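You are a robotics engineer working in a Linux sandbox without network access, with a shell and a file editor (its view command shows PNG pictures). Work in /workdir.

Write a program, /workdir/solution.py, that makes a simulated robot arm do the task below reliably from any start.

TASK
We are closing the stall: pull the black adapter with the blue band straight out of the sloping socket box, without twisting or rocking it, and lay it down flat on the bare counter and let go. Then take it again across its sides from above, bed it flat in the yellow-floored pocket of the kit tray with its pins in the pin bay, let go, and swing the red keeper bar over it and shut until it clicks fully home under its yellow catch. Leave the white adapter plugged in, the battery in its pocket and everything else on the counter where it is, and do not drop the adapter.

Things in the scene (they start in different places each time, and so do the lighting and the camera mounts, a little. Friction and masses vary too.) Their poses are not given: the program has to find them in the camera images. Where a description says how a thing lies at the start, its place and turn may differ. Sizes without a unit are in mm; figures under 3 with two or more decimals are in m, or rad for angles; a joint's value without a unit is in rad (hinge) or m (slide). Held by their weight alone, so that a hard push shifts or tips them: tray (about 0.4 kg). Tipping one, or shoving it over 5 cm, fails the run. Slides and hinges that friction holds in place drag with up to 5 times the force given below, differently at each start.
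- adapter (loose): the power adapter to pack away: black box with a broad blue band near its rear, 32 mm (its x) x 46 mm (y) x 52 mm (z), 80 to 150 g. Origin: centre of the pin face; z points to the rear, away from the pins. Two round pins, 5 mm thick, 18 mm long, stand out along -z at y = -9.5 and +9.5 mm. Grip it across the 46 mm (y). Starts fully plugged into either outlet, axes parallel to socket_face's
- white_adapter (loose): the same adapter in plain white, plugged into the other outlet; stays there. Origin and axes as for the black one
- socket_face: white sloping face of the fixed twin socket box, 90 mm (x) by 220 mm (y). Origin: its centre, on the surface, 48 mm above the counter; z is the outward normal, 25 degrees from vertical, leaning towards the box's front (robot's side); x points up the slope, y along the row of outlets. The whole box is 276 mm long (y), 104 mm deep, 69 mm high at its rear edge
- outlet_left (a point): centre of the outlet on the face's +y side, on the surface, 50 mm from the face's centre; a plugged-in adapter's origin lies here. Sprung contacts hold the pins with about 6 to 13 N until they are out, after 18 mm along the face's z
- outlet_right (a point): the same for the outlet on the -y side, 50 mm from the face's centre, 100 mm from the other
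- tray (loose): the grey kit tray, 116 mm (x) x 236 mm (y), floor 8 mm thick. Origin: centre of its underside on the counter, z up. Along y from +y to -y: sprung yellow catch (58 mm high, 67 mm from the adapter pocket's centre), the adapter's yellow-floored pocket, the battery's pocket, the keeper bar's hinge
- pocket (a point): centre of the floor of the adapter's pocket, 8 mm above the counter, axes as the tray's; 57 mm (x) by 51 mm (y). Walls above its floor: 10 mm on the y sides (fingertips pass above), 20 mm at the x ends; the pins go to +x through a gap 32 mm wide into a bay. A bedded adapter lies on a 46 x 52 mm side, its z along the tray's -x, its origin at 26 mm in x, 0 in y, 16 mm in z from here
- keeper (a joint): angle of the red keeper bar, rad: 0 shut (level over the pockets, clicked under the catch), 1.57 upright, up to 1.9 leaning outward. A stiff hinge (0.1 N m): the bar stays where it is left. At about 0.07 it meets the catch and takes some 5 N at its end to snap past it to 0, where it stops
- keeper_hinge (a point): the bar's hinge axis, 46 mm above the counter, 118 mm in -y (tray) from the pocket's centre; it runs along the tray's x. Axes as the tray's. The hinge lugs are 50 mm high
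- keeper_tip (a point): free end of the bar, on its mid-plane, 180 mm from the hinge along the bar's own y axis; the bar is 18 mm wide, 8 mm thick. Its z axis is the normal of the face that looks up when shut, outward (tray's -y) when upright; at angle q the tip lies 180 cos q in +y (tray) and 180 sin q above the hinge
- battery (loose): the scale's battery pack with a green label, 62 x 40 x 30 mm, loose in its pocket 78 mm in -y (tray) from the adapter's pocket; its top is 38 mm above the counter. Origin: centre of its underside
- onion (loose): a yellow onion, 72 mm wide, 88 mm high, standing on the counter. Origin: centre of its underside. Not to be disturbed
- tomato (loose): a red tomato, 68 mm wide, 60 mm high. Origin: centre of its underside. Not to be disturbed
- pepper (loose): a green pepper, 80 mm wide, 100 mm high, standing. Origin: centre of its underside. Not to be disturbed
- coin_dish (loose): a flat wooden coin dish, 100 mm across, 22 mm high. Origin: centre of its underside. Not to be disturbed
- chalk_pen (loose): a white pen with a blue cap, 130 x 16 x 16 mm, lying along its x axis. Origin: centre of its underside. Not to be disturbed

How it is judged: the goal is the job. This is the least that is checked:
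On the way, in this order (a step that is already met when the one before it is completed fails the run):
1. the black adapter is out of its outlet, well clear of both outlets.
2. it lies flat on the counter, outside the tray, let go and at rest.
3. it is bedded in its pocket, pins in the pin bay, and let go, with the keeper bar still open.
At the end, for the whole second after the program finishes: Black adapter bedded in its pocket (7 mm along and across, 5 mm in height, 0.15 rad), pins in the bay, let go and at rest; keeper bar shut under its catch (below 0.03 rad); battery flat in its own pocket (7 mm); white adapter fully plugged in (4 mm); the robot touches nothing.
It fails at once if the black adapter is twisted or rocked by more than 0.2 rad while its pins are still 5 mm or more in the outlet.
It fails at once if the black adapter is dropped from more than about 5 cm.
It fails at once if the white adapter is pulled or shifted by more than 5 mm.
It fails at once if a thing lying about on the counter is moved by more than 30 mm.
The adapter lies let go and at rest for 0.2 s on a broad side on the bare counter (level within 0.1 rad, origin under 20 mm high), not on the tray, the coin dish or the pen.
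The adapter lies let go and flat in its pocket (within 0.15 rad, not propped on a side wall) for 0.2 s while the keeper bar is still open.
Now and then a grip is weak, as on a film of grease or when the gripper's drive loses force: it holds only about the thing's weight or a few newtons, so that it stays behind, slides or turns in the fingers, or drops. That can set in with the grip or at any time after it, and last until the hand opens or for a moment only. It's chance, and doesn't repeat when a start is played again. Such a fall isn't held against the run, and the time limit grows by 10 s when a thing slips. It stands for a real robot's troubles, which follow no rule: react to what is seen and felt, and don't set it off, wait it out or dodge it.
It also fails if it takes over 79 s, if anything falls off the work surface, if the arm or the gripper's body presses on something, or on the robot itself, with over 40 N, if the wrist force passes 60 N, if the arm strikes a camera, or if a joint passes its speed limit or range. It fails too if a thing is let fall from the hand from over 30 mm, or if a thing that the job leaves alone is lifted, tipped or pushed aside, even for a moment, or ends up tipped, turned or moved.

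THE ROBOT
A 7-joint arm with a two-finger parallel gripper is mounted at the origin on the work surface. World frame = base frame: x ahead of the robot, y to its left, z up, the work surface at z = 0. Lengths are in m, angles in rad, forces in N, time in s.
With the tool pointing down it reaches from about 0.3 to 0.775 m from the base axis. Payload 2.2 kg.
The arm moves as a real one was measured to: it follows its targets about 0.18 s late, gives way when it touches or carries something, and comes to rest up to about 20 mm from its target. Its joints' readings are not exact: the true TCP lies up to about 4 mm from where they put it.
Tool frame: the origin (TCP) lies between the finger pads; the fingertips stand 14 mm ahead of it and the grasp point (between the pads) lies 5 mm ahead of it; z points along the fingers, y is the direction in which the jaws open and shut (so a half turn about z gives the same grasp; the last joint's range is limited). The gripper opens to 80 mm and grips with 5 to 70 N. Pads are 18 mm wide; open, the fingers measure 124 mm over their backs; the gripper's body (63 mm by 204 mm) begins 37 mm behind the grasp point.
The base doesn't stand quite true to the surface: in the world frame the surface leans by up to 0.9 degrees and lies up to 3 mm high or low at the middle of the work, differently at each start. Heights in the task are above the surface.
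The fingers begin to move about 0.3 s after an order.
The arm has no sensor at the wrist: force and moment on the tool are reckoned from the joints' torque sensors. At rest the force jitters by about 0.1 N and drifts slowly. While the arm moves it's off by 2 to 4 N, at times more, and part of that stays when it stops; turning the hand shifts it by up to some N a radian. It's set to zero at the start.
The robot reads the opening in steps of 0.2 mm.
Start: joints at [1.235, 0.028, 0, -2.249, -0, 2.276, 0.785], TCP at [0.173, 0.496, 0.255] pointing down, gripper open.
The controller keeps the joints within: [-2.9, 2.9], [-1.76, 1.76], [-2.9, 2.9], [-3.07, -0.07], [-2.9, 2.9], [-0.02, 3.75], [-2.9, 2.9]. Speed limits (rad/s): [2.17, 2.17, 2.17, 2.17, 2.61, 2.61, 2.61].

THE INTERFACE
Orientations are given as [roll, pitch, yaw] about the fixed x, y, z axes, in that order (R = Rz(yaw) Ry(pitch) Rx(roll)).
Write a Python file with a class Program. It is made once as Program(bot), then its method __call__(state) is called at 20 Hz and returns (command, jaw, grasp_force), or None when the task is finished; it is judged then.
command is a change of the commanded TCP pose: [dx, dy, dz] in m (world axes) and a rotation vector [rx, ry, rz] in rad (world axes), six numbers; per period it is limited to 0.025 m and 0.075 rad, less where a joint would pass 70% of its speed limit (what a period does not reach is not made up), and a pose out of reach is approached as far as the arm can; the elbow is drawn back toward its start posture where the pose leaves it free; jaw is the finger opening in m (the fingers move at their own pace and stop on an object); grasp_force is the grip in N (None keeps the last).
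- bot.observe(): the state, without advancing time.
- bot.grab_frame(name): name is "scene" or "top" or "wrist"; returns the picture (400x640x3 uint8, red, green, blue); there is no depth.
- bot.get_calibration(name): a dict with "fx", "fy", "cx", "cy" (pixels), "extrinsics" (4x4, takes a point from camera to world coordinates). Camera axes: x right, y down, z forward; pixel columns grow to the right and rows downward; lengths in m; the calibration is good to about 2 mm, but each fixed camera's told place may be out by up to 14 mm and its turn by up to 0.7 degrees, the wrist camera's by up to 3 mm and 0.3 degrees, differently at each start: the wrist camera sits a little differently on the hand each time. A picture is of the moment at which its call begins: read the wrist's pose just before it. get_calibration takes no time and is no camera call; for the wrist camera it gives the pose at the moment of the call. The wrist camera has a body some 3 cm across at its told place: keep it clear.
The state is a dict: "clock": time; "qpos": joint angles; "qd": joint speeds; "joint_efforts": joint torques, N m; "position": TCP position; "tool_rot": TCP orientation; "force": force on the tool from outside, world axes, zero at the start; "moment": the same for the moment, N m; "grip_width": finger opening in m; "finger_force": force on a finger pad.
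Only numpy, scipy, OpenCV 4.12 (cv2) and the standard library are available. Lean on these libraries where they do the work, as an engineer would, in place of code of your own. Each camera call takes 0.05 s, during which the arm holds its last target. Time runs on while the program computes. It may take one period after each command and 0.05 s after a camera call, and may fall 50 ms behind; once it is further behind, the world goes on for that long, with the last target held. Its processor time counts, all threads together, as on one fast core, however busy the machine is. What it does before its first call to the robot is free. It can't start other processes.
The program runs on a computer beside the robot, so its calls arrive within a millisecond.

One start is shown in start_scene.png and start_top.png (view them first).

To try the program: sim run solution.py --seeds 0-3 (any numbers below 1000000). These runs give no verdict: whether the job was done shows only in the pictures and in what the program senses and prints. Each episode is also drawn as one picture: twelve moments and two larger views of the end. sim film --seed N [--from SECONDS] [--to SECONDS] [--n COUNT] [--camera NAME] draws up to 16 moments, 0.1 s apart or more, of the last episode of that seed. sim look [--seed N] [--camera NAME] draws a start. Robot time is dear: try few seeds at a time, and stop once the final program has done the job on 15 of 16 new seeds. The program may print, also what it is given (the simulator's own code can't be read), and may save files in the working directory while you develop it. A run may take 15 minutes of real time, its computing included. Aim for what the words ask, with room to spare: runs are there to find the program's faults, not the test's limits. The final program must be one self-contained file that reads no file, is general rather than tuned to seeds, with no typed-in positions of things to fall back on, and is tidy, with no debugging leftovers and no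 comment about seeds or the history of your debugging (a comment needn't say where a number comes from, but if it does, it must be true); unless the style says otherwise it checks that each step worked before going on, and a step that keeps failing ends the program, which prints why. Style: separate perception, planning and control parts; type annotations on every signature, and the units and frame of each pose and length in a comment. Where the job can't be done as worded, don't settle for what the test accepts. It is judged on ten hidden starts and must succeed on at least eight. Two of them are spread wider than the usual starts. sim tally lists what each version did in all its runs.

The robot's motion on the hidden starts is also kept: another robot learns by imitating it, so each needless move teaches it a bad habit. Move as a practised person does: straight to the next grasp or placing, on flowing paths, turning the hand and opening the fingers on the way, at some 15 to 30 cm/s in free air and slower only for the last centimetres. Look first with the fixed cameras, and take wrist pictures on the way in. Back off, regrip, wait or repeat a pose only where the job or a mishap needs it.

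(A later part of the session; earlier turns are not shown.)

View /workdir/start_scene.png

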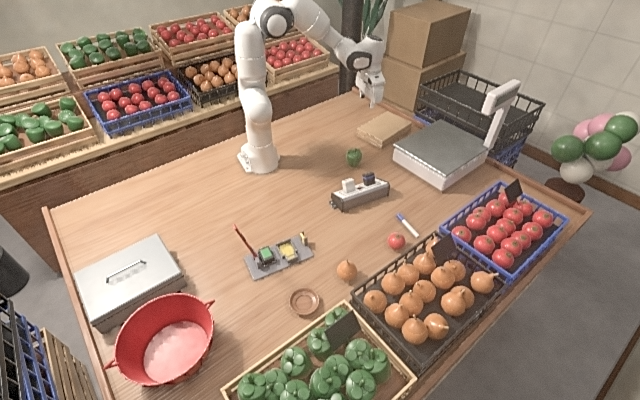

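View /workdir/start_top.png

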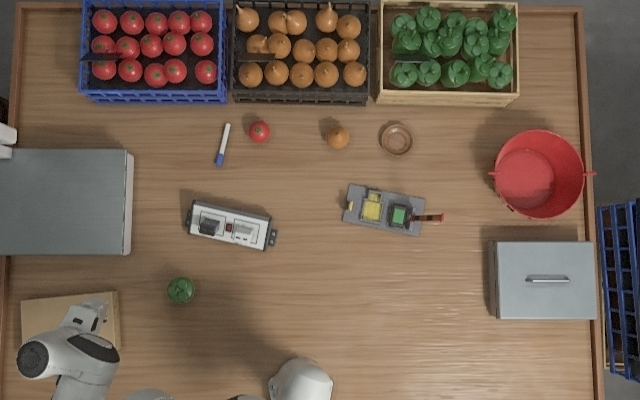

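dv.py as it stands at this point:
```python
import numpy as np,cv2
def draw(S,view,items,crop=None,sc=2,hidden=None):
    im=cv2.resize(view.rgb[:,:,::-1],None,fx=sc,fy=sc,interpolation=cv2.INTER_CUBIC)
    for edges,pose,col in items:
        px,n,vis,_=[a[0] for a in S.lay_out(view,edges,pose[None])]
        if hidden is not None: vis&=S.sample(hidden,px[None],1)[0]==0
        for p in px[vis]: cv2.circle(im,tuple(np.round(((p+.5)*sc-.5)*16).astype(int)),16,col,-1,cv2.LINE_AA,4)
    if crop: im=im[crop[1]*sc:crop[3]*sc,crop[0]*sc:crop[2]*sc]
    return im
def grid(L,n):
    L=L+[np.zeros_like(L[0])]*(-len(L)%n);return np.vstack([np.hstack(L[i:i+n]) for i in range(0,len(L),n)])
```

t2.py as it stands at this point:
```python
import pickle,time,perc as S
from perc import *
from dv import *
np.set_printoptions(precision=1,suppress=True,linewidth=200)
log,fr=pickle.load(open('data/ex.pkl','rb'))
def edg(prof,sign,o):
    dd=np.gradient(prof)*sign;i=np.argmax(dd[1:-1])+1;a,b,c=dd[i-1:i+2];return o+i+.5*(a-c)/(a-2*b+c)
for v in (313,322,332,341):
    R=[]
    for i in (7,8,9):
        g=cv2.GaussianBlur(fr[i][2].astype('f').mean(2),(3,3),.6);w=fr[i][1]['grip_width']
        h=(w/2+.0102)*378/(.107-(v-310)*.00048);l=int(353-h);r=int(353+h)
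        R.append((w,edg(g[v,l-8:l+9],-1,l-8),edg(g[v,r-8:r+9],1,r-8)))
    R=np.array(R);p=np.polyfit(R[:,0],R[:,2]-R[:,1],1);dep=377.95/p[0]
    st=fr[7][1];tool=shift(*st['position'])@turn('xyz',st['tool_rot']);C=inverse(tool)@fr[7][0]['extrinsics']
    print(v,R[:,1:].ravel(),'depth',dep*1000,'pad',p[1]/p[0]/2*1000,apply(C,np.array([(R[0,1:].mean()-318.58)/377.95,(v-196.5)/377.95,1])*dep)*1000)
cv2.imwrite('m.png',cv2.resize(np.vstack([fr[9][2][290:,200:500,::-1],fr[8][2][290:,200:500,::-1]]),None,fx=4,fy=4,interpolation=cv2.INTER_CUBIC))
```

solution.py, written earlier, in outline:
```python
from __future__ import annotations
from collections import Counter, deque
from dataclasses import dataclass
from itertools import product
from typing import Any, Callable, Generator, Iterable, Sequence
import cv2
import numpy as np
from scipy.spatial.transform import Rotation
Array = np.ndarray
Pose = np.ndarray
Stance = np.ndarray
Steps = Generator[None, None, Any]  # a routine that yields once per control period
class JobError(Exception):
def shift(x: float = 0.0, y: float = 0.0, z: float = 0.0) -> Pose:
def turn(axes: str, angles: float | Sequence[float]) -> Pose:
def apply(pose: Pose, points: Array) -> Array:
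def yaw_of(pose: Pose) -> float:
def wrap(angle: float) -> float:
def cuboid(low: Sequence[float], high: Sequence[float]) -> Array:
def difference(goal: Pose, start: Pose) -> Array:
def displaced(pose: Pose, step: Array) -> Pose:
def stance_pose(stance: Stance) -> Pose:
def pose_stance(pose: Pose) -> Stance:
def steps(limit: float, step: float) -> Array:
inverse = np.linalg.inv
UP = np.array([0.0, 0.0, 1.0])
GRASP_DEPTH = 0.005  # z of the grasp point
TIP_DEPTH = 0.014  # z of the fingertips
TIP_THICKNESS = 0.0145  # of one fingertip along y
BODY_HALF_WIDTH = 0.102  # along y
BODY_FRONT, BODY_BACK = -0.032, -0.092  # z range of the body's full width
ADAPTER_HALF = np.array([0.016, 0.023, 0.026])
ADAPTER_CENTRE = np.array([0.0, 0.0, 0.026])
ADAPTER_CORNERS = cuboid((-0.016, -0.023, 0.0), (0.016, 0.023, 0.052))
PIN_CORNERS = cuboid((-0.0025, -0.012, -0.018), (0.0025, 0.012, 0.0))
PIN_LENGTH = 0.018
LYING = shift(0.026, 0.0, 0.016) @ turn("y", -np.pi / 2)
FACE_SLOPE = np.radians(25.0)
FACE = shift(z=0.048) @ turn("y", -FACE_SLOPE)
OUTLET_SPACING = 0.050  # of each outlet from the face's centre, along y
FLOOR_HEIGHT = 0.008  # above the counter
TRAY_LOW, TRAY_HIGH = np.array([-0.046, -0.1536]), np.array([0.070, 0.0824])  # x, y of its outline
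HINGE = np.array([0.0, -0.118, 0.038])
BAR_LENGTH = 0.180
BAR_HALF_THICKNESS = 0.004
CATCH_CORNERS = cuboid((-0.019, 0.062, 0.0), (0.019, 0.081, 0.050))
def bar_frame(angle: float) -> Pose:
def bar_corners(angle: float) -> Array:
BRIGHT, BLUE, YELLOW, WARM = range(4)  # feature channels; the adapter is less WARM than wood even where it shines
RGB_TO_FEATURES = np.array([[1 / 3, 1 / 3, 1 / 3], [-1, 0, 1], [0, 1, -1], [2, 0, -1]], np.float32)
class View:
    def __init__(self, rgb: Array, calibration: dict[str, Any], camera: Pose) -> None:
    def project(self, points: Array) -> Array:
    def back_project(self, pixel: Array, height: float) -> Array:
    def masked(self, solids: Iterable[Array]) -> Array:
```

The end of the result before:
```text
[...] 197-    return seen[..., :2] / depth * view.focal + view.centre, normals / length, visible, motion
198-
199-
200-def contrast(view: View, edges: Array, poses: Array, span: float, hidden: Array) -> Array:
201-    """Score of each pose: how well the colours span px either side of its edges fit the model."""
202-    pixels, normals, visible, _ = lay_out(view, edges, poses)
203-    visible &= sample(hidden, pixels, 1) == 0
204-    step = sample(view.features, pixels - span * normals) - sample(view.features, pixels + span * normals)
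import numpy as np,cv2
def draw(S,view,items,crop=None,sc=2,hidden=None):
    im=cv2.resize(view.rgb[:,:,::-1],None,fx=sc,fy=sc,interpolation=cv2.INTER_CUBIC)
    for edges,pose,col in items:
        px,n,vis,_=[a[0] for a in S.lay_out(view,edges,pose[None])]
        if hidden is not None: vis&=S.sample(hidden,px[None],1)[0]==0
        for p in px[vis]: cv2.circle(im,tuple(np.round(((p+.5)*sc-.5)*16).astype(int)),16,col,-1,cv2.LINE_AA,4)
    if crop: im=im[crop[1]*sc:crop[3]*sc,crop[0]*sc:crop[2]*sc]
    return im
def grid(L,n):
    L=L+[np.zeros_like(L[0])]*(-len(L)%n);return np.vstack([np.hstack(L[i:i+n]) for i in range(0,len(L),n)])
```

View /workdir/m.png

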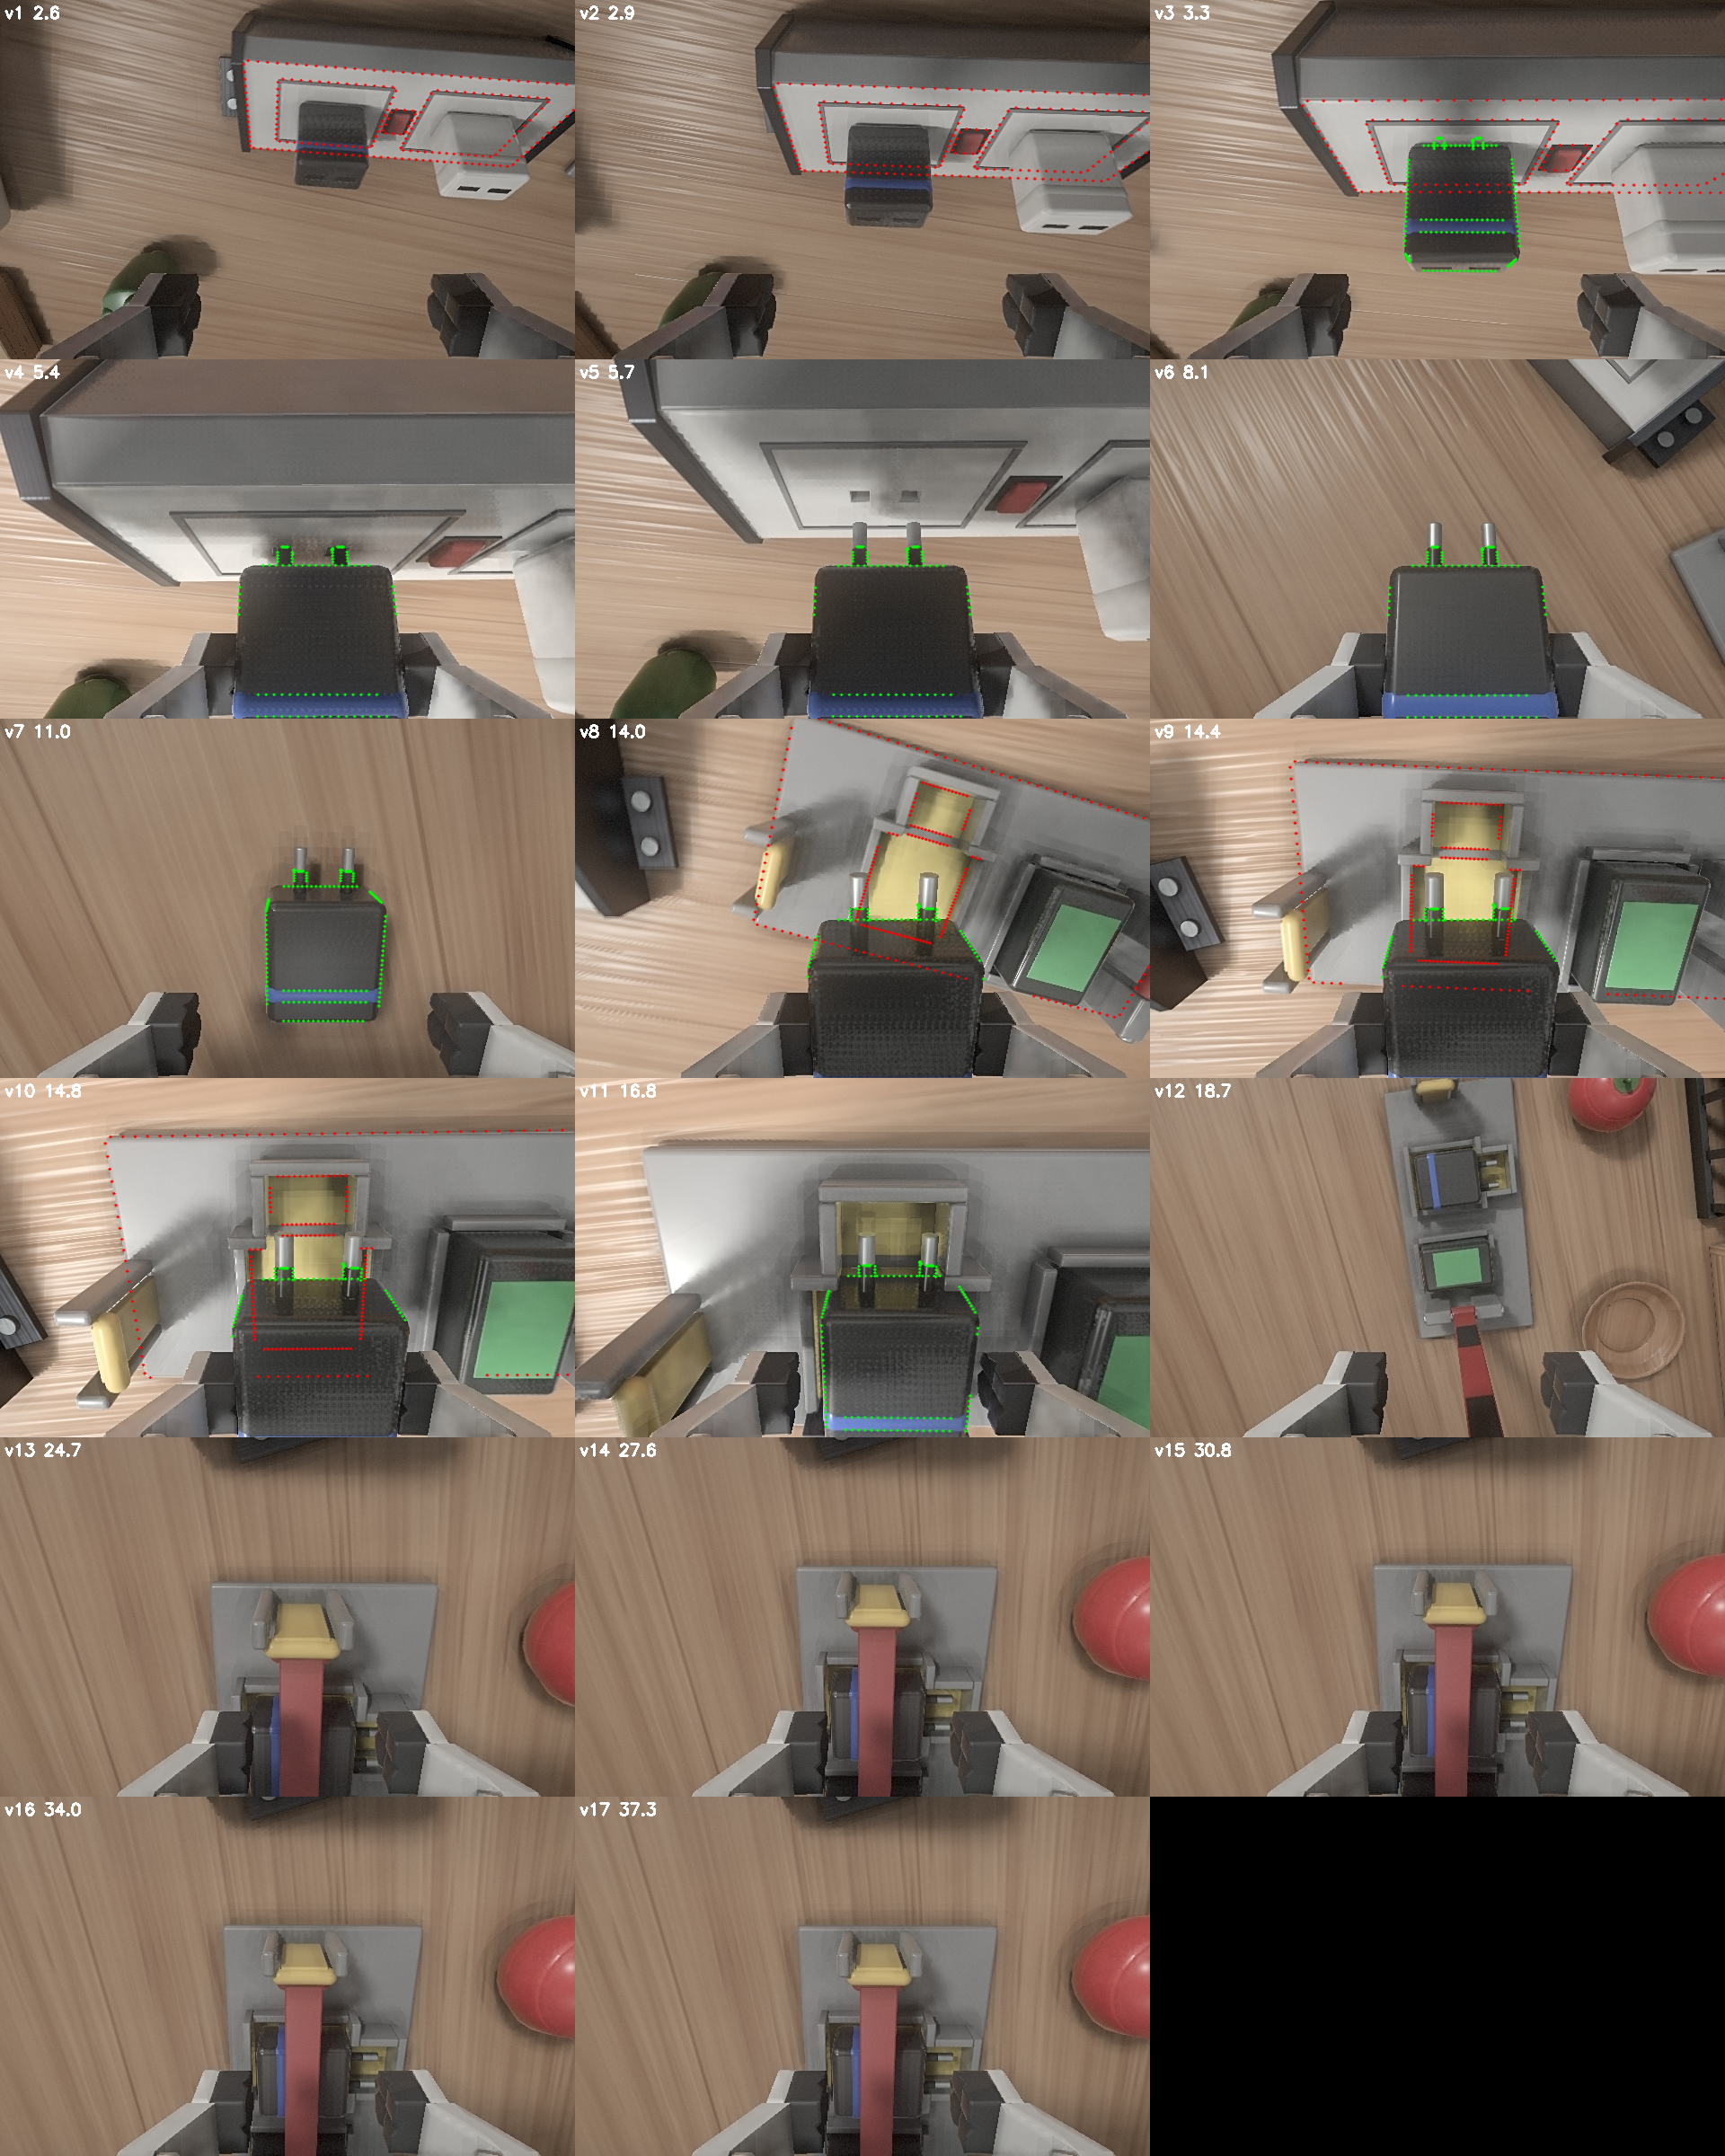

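```bash
cd /workdir; cat > t2.py <<'E'
import pickle,sys,numpy as np,cv2,solution as S
from solution import *
from dv import *
np.set_printoptions(precision=1,suppress=True,linewidth=200)
L=pickle.load(open('data/r9.pkl','rb'));sc=Scene(**L['scene'])
def V(i):
    v=L['views'][i];w=View(v['rgb'],v['cal'],v['camera']);w.hidden=v['hidden'];return w
def show(view,edges,pose,hidden):
    px,n,vis,_=[a[0] for a in lay_out(view,edges,pose[None])]
    off=np.arange(-5,6.);scan=px[:,None]+n[:,None]*off[:,None];vis&=~sample(hidden,scan[:,2:9],1).any(1)
    pr=sample(view.features,scan)[np.arange(len(edges)),:,edges['channel']]*edges['sign'][:,None];sl=(pr[:,:-2]-pr[:,2:])/2
    k=sl.argmax(1);im=cv2.resize(view.rgb[:,:,::-1],None,fx=1.5,fy=1.5)
    for p,v,kk,s in zip(px,vis,k,sl.max(1)):
        if v: cv2.circle(im,tuple(((p+.5)*1.5).astype(int)),2,(0,0,255) if s<3 else (0,255,0) if abs(kk-4)<=1 else (255,0,0),-1)
    return im
ims=[]
for i in (9,10):
    v=V(i);A=[f for f in L['fits'] if f[0]==i and f[1]=='A'][-1][2];P=[f for f in L['fits'] if f[0]==i and f[1]=='T'][-1][2]
    ims.append(show(v,TRAY_EDGES,P,v.masked([apply(A,ADAPTER_CORNERS),apply(A,PIN_CORNERS),apply(P,CATCH_CORNERS)])))
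BAR=np.concatenate([edge((s*.009,.10,.004),(s*.009,.168,.004),UP,(s,0,0),WARM,1,.002) for s in(-1,1)])
for i in (13,14,15):
    v=V(i);P=sc.pocket;A=P@LYING
    g=slide_search(v,TRAY_EDGES[::2],P,.02,v.hidden);h=v.masked([apply(g@LYING,ADAPTER_CORNERS),apply(g,CATCH_CORNERS),apply(g,bar_corners(0))])
    f=refine(v,TRAY_EDGES,g,(.003,.003,.004,.006,.006,.02),8,h);print(i,f.support,f.count,difference(f.pose,P)*1000)
    for a0 in(0,.07,.14):
        b=refine(v,BAR,f.pose@bar_frame(a0),(.004,1e-4,1e-4,.1,1e-4,.01),8,v.hidden);l=inverse(f.pose)@b.pose;print('  ',a0,b.support,b.count,'%.3f'%np.arctan2(l[2,1],l[1,1]),l[:3,3]*1000)
    if i<15:
        im=show(v,TRAY_EDGES,f.pose,h);im2=show(v,BAR,b.pose,v.hidden);ims.append(im);ims.append(im2)
cv2.imwrite('m.png',grid(ims,2))
E
python3 t2.py
```

View /workdir/m.png

```text
13 0.8163265306122449 40 [ 1.6 -6.5  1.3 -0.6 -0.2 -1.4]
   0 0.9672131147540983 59 -0.010 [  -0.6 -118.    38. ]
   0.07 0.9836065573770492 60 -0.010 [  -0.6 -118.    38. ]
   0.14 0.9836065573770492 60 -0.010 [  -0.6 -118.    38. ]
14 0.7571428571428571 53 [ 1.7 -7.3  1.6 -2.  -0.4 -2.2]
   0 0.9705882352941176 66 -0.022 [  -0.1 -118.    38. ]
   0.07 0.9852941176470589 67 -0.022 [  -0.1 -118.    38. ]
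   0.14 0.9852941176470589 67 -0.021 [  -0.1 -118.    38. ]
15 0.8082191780821918 59 [ 1.7 -7.5  1.6 -1.7 -0.3 -1.6]
   0 0.9852941176470589 67 -0.021 [  -0.5 -118.    38. ]
   0.07 0.9852941176470589 67 -0.020 [  -0.5 -118.    38. ]
   0.14 0.9852941176470589 67 -0.019 [  -0.4 -118.    38. ]
```

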